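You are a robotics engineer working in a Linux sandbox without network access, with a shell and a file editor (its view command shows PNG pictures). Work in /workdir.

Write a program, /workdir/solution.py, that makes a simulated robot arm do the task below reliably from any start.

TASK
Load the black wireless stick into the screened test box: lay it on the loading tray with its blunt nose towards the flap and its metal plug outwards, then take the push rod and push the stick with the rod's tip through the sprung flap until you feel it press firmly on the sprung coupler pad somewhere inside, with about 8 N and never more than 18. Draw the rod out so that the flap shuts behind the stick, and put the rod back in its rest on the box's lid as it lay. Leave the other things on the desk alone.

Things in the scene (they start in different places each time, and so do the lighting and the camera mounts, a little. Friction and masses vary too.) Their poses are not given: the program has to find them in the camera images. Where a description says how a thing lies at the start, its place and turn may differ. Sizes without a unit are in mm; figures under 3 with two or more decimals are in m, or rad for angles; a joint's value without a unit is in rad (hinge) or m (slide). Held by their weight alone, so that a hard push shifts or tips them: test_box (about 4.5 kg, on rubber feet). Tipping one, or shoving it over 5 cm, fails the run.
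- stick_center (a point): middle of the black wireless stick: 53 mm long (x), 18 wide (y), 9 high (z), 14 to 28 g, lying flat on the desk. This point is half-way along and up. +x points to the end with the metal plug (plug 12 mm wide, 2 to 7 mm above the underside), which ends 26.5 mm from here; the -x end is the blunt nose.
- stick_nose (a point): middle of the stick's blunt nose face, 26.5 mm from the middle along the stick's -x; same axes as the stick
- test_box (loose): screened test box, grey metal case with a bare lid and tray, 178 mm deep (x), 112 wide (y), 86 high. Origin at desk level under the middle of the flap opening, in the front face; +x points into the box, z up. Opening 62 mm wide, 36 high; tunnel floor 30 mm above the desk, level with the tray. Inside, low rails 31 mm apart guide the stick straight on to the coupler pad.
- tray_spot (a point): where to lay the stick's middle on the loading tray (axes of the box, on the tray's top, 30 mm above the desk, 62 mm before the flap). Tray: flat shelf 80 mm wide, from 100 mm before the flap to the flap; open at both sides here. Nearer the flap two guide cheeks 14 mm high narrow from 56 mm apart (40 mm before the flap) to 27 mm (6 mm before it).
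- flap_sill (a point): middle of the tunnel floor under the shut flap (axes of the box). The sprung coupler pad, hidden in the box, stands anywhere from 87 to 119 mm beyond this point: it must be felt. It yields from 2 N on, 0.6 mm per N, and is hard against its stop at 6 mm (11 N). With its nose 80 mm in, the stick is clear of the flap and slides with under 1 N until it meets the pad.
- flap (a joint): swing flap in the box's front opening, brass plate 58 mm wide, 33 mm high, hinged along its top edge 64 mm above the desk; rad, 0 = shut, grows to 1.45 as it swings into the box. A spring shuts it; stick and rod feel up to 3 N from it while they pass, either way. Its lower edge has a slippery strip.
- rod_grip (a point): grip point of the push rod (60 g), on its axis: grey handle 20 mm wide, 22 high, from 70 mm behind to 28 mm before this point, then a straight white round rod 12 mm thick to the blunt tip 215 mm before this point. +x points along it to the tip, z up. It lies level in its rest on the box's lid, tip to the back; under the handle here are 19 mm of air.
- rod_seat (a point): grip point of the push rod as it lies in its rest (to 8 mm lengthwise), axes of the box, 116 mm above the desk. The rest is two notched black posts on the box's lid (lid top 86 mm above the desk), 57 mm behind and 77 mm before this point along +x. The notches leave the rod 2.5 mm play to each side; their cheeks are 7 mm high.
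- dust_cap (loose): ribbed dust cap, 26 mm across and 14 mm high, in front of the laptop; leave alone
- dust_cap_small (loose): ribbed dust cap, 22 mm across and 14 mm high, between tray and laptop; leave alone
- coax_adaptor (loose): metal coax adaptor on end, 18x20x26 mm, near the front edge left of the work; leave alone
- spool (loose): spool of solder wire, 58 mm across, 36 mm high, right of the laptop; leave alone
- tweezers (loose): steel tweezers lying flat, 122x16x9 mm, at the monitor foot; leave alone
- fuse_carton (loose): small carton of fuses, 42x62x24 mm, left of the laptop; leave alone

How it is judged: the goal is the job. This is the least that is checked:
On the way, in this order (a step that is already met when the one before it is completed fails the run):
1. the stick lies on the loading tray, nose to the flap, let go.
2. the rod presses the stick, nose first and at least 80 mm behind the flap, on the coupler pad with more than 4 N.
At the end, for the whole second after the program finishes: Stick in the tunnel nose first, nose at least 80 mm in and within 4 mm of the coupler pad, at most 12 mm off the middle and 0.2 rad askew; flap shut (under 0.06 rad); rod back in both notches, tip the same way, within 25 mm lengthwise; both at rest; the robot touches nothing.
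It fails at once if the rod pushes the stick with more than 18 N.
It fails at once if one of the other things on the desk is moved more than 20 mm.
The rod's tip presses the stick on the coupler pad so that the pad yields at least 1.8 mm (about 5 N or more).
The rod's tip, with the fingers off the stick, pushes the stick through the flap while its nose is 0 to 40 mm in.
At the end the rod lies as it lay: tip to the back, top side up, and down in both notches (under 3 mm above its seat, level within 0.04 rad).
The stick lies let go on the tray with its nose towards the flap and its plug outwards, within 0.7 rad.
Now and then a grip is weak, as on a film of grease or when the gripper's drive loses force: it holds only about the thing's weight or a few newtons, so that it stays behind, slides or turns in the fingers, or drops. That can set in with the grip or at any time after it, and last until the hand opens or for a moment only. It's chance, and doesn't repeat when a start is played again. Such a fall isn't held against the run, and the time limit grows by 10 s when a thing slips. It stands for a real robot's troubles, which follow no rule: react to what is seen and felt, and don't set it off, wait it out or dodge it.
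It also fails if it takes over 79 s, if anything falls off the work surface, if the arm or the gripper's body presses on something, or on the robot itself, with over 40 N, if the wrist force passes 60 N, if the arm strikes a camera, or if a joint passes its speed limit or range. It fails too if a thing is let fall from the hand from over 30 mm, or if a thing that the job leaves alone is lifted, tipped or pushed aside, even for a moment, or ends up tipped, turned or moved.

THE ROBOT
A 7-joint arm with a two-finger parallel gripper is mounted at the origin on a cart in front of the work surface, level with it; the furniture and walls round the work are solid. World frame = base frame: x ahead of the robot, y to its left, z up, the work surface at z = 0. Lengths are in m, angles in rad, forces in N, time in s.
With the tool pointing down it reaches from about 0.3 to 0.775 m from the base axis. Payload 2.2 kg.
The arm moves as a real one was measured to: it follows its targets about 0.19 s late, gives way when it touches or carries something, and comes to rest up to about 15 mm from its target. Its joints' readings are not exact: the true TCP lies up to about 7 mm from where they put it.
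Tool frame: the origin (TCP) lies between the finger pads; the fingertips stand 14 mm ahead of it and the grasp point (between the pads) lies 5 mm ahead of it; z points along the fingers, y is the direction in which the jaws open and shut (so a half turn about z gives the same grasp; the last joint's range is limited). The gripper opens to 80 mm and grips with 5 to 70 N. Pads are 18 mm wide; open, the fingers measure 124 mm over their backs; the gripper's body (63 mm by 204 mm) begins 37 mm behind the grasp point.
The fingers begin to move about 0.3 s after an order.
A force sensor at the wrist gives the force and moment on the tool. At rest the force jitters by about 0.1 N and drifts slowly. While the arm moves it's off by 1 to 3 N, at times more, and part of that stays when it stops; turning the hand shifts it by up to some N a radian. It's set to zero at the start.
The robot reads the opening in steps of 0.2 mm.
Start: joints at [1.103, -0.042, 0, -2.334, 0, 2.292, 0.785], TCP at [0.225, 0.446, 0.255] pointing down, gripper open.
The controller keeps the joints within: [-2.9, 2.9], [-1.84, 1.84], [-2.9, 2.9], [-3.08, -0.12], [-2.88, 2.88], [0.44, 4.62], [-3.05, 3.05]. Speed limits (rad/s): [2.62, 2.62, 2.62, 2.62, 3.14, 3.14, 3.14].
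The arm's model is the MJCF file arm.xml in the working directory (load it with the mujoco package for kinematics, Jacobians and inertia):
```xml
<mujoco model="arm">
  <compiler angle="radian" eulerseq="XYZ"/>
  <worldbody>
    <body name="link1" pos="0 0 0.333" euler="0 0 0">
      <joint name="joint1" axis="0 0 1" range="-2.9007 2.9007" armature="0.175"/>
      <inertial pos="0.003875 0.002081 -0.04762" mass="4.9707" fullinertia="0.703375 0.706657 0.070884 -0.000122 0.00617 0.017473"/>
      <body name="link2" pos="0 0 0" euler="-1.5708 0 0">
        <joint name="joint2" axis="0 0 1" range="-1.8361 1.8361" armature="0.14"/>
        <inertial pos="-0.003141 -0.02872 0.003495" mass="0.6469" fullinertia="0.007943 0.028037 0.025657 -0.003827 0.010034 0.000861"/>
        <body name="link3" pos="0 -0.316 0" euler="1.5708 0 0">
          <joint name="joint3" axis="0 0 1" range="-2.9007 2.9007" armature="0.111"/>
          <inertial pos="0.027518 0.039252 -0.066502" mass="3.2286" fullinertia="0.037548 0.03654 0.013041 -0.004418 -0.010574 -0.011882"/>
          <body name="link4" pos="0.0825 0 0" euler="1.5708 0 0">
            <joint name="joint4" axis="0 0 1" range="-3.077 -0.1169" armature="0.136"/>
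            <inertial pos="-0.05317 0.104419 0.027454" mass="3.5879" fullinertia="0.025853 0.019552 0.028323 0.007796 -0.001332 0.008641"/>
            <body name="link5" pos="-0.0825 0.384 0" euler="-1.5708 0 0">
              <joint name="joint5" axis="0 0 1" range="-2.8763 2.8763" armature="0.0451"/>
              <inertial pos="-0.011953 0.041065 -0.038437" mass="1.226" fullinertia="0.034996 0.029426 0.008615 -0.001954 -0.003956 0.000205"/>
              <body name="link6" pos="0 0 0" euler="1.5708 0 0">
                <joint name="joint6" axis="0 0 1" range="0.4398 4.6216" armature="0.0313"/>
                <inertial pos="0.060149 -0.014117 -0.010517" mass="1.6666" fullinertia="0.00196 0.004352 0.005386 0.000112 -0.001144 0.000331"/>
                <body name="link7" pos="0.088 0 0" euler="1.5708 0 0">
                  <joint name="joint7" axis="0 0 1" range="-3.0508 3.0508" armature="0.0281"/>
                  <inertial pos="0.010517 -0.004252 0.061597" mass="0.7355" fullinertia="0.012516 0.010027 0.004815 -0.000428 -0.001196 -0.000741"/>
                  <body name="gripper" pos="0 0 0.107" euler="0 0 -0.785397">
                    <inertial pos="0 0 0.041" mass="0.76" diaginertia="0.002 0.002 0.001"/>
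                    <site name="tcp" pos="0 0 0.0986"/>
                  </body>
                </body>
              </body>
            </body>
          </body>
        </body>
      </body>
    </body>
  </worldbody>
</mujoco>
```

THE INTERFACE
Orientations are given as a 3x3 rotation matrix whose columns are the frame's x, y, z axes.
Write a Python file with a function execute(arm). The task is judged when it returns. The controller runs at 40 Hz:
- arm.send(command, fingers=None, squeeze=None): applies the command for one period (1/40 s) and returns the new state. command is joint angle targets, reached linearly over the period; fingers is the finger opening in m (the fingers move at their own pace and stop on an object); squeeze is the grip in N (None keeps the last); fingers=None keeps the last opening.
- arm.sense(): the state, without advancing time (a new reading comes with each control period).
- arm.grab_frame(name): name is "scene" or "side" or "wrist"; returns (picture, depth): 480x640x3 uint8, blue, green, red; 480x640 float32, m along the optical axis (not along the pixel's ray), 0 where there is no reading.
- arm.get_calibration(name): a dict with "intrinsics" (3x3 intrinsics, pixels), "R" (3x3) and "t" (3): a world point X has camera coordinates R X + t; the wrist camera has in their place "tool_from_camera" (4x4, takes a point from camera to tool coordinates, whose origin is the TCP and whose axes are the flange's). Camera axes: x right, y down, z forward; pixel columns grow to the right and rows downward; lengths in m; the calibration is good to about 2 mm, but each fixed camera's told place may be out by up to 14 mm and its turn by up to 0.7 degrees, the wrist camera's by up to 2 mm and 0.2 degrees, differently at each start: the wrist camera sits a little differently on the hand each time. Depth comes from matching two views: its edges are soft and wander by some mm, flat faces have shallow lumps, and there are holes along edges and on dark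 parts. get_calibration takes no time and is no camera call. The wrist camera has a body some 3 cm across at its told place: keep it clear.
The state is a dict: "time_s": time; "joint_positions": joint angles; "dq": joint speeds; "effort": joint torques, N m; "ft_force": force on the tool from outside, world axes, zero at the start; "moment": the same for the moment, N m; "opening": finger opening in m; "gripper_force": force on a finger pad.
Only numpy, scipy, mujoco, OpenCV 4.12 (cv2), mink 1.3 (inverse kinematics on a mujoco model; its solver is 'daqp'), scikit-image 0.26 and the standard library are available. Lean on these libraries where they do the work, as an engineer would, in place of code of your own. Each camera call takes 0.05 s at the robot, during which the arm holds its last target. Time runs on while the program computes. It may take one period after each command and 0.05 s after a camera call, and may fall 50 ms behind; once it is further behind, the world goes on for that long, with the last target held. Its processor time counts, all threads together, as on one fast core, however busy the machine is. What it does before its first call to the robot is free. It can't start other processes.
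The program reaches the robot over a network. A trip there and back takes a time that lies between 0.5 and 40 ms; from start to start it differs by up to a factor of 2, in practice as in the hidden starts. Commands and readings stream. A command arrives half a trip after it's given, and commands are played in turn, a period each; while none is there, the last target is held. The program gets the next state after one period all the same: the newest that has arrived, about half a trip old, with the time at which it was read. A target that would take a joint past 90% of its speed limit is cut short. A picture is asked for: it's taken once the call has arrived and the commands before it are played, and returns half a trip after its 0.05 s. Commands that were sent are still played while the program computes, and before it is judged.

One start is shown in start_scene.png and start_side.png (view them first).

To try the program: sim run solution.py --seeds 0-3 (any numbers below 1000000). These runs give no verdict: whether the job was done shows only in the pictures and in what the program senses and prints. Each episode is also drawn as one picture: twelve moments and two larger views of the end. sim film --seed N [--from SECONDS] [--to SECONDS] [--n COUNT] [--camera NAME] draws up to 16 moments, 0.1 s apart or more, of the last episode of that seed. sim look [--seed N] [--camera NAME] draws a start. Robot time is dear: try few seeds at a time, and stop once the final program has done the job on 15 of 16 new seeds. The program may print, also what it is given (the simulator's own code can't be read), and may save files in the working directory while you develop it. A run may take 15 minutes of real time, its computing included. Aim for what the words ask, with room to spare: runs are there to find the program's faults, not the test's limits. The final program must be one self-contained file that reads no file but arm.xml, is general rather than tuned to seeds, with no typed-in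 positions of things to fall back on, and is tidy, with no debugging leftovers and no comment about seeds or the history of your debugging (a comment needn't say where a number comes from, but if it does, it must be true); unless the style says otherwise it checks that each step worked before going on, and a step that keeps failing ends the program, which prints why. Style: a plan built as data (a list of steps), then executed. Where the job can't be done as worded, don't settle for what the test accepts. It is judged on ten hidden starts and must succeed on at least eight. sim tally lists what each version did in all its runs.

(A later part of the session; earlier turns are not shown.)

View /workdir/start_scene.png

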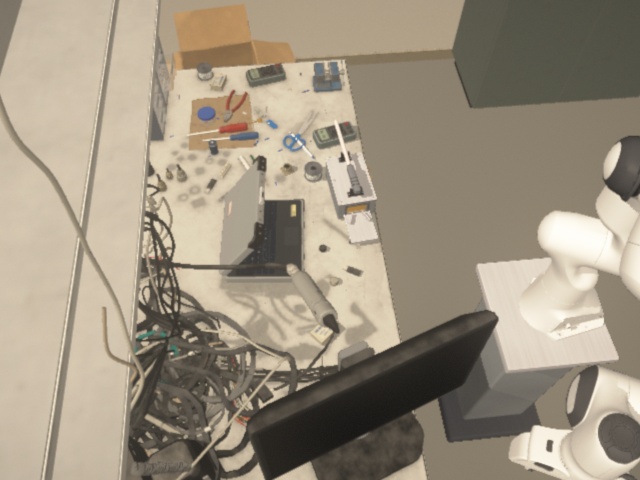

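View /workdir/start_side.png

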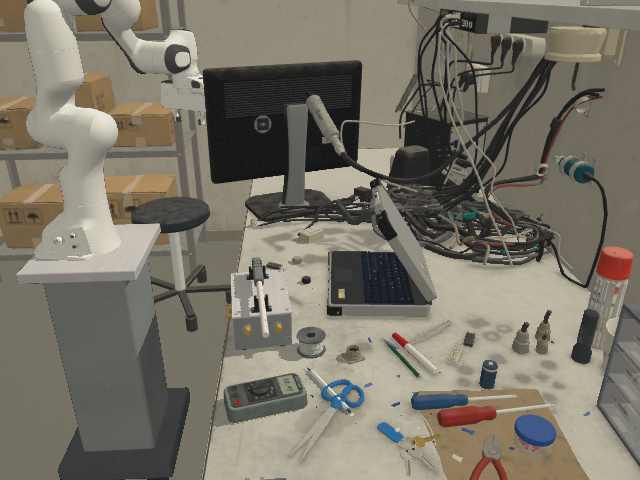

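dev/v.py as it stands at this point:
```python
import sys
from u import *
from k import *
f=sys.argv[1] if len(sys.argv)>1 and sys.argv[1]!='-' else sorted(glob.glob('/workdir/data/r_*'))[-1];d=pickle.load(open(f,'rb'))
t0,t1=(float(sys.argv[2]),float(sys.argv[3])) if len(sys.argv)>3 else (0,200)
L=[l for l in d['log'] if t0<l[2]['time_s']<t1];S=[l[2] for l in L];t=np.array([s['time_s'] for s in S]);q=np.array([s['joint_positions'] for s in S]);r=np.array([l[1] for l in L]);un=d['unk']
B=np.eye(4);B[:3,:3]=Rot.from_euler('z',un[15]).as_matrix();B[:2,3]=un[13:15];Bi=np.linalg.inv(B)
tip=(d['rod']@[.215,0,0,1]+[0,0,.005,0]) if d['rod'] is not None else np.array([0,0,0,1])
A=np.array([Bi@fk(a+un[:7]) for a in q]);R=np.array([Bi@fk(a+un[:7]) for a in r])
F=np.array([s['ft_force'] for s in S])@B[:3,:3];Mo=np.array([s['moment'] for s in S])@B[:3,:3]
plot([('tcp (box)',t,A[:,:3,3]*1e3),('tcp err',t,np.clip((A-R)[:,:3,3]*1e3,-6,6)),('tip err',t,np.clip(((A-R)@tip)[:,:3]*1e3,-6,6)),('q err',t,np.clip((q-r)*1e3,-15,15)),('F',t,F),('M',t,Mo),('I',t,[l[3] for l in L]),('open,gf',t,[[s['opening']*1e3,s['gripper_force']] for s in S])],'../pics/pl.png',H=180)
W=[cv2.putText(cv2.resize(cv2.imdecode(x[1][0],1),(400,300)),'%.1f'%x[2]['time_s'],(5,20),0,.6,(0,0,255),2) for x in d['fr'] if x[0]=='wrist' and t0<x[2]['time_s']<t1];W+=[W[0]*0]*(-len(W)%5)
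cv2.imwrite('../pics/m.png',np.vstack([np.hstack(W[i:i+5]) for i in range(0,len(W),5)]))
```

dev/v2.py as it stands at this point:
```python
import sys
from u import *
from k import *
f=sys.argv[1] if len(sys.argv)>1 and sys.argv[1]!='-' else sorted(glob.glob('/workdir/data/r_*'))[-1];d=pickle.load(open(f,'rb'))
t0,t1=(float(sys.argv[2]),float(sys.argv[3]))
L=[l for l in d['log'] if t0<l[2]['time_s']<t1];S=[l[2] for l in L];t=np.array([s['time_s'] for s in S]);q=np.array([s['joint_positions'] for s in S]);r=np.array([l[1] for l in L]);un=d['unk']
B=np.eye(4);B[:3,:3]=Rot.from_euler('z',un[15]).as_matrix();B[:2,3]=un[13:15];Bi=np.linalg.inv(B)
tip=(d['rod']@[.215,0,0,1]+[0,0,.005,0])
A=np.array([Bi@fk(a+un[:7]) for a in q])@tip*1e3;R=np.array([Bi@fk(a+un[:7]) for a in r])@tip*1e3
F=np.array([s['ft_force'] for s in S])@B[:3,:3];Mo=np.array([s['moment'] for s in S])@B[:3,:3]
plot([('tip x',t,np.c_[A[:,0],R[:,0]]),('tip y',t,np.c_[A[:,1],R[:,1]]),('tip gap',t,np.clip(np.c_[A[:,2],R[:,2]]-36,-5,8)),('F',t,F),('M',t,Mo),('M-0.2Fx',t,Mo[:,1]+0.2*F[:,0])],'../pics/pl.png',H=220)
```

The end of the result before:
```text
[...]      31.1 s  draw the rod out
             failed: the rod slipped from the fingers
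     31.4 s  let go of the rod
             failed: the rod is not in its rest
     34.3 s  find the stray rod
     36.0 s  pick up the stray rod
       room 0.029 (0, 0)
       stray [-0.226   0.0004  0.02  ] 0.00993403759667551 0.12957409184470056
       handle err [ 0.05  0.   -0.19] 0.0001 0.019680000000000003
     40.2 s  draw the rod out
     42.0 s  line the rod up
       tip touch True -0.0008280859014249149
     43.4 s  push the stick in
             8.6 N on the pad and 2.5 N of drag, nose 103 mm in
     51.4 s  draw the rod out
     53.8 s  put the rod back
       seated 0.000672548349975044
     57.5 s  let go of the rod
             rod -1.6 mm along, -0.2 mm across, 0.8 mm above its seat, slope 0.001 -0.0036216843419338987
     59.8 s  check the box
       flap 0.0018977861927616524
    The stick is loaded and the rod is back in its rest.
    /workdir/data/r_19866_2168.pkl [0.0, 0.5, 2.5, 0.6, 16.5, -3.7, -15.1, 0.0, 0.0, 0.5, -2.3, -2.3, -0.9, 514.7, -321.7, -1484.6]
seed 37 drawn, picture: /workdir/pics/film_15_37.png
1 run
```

```bash
cd /workdir/dev; python v.py ../data/r_19748_2166.pkl; cp ../pics/pl.png ../pics/pl2.png; python v2.py ../data/r_19850_2165.pkl 29 46
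```

View /workdir/pics/m.png

View /workdir/pics/pl2.png

View /workdir/pics/pl.png

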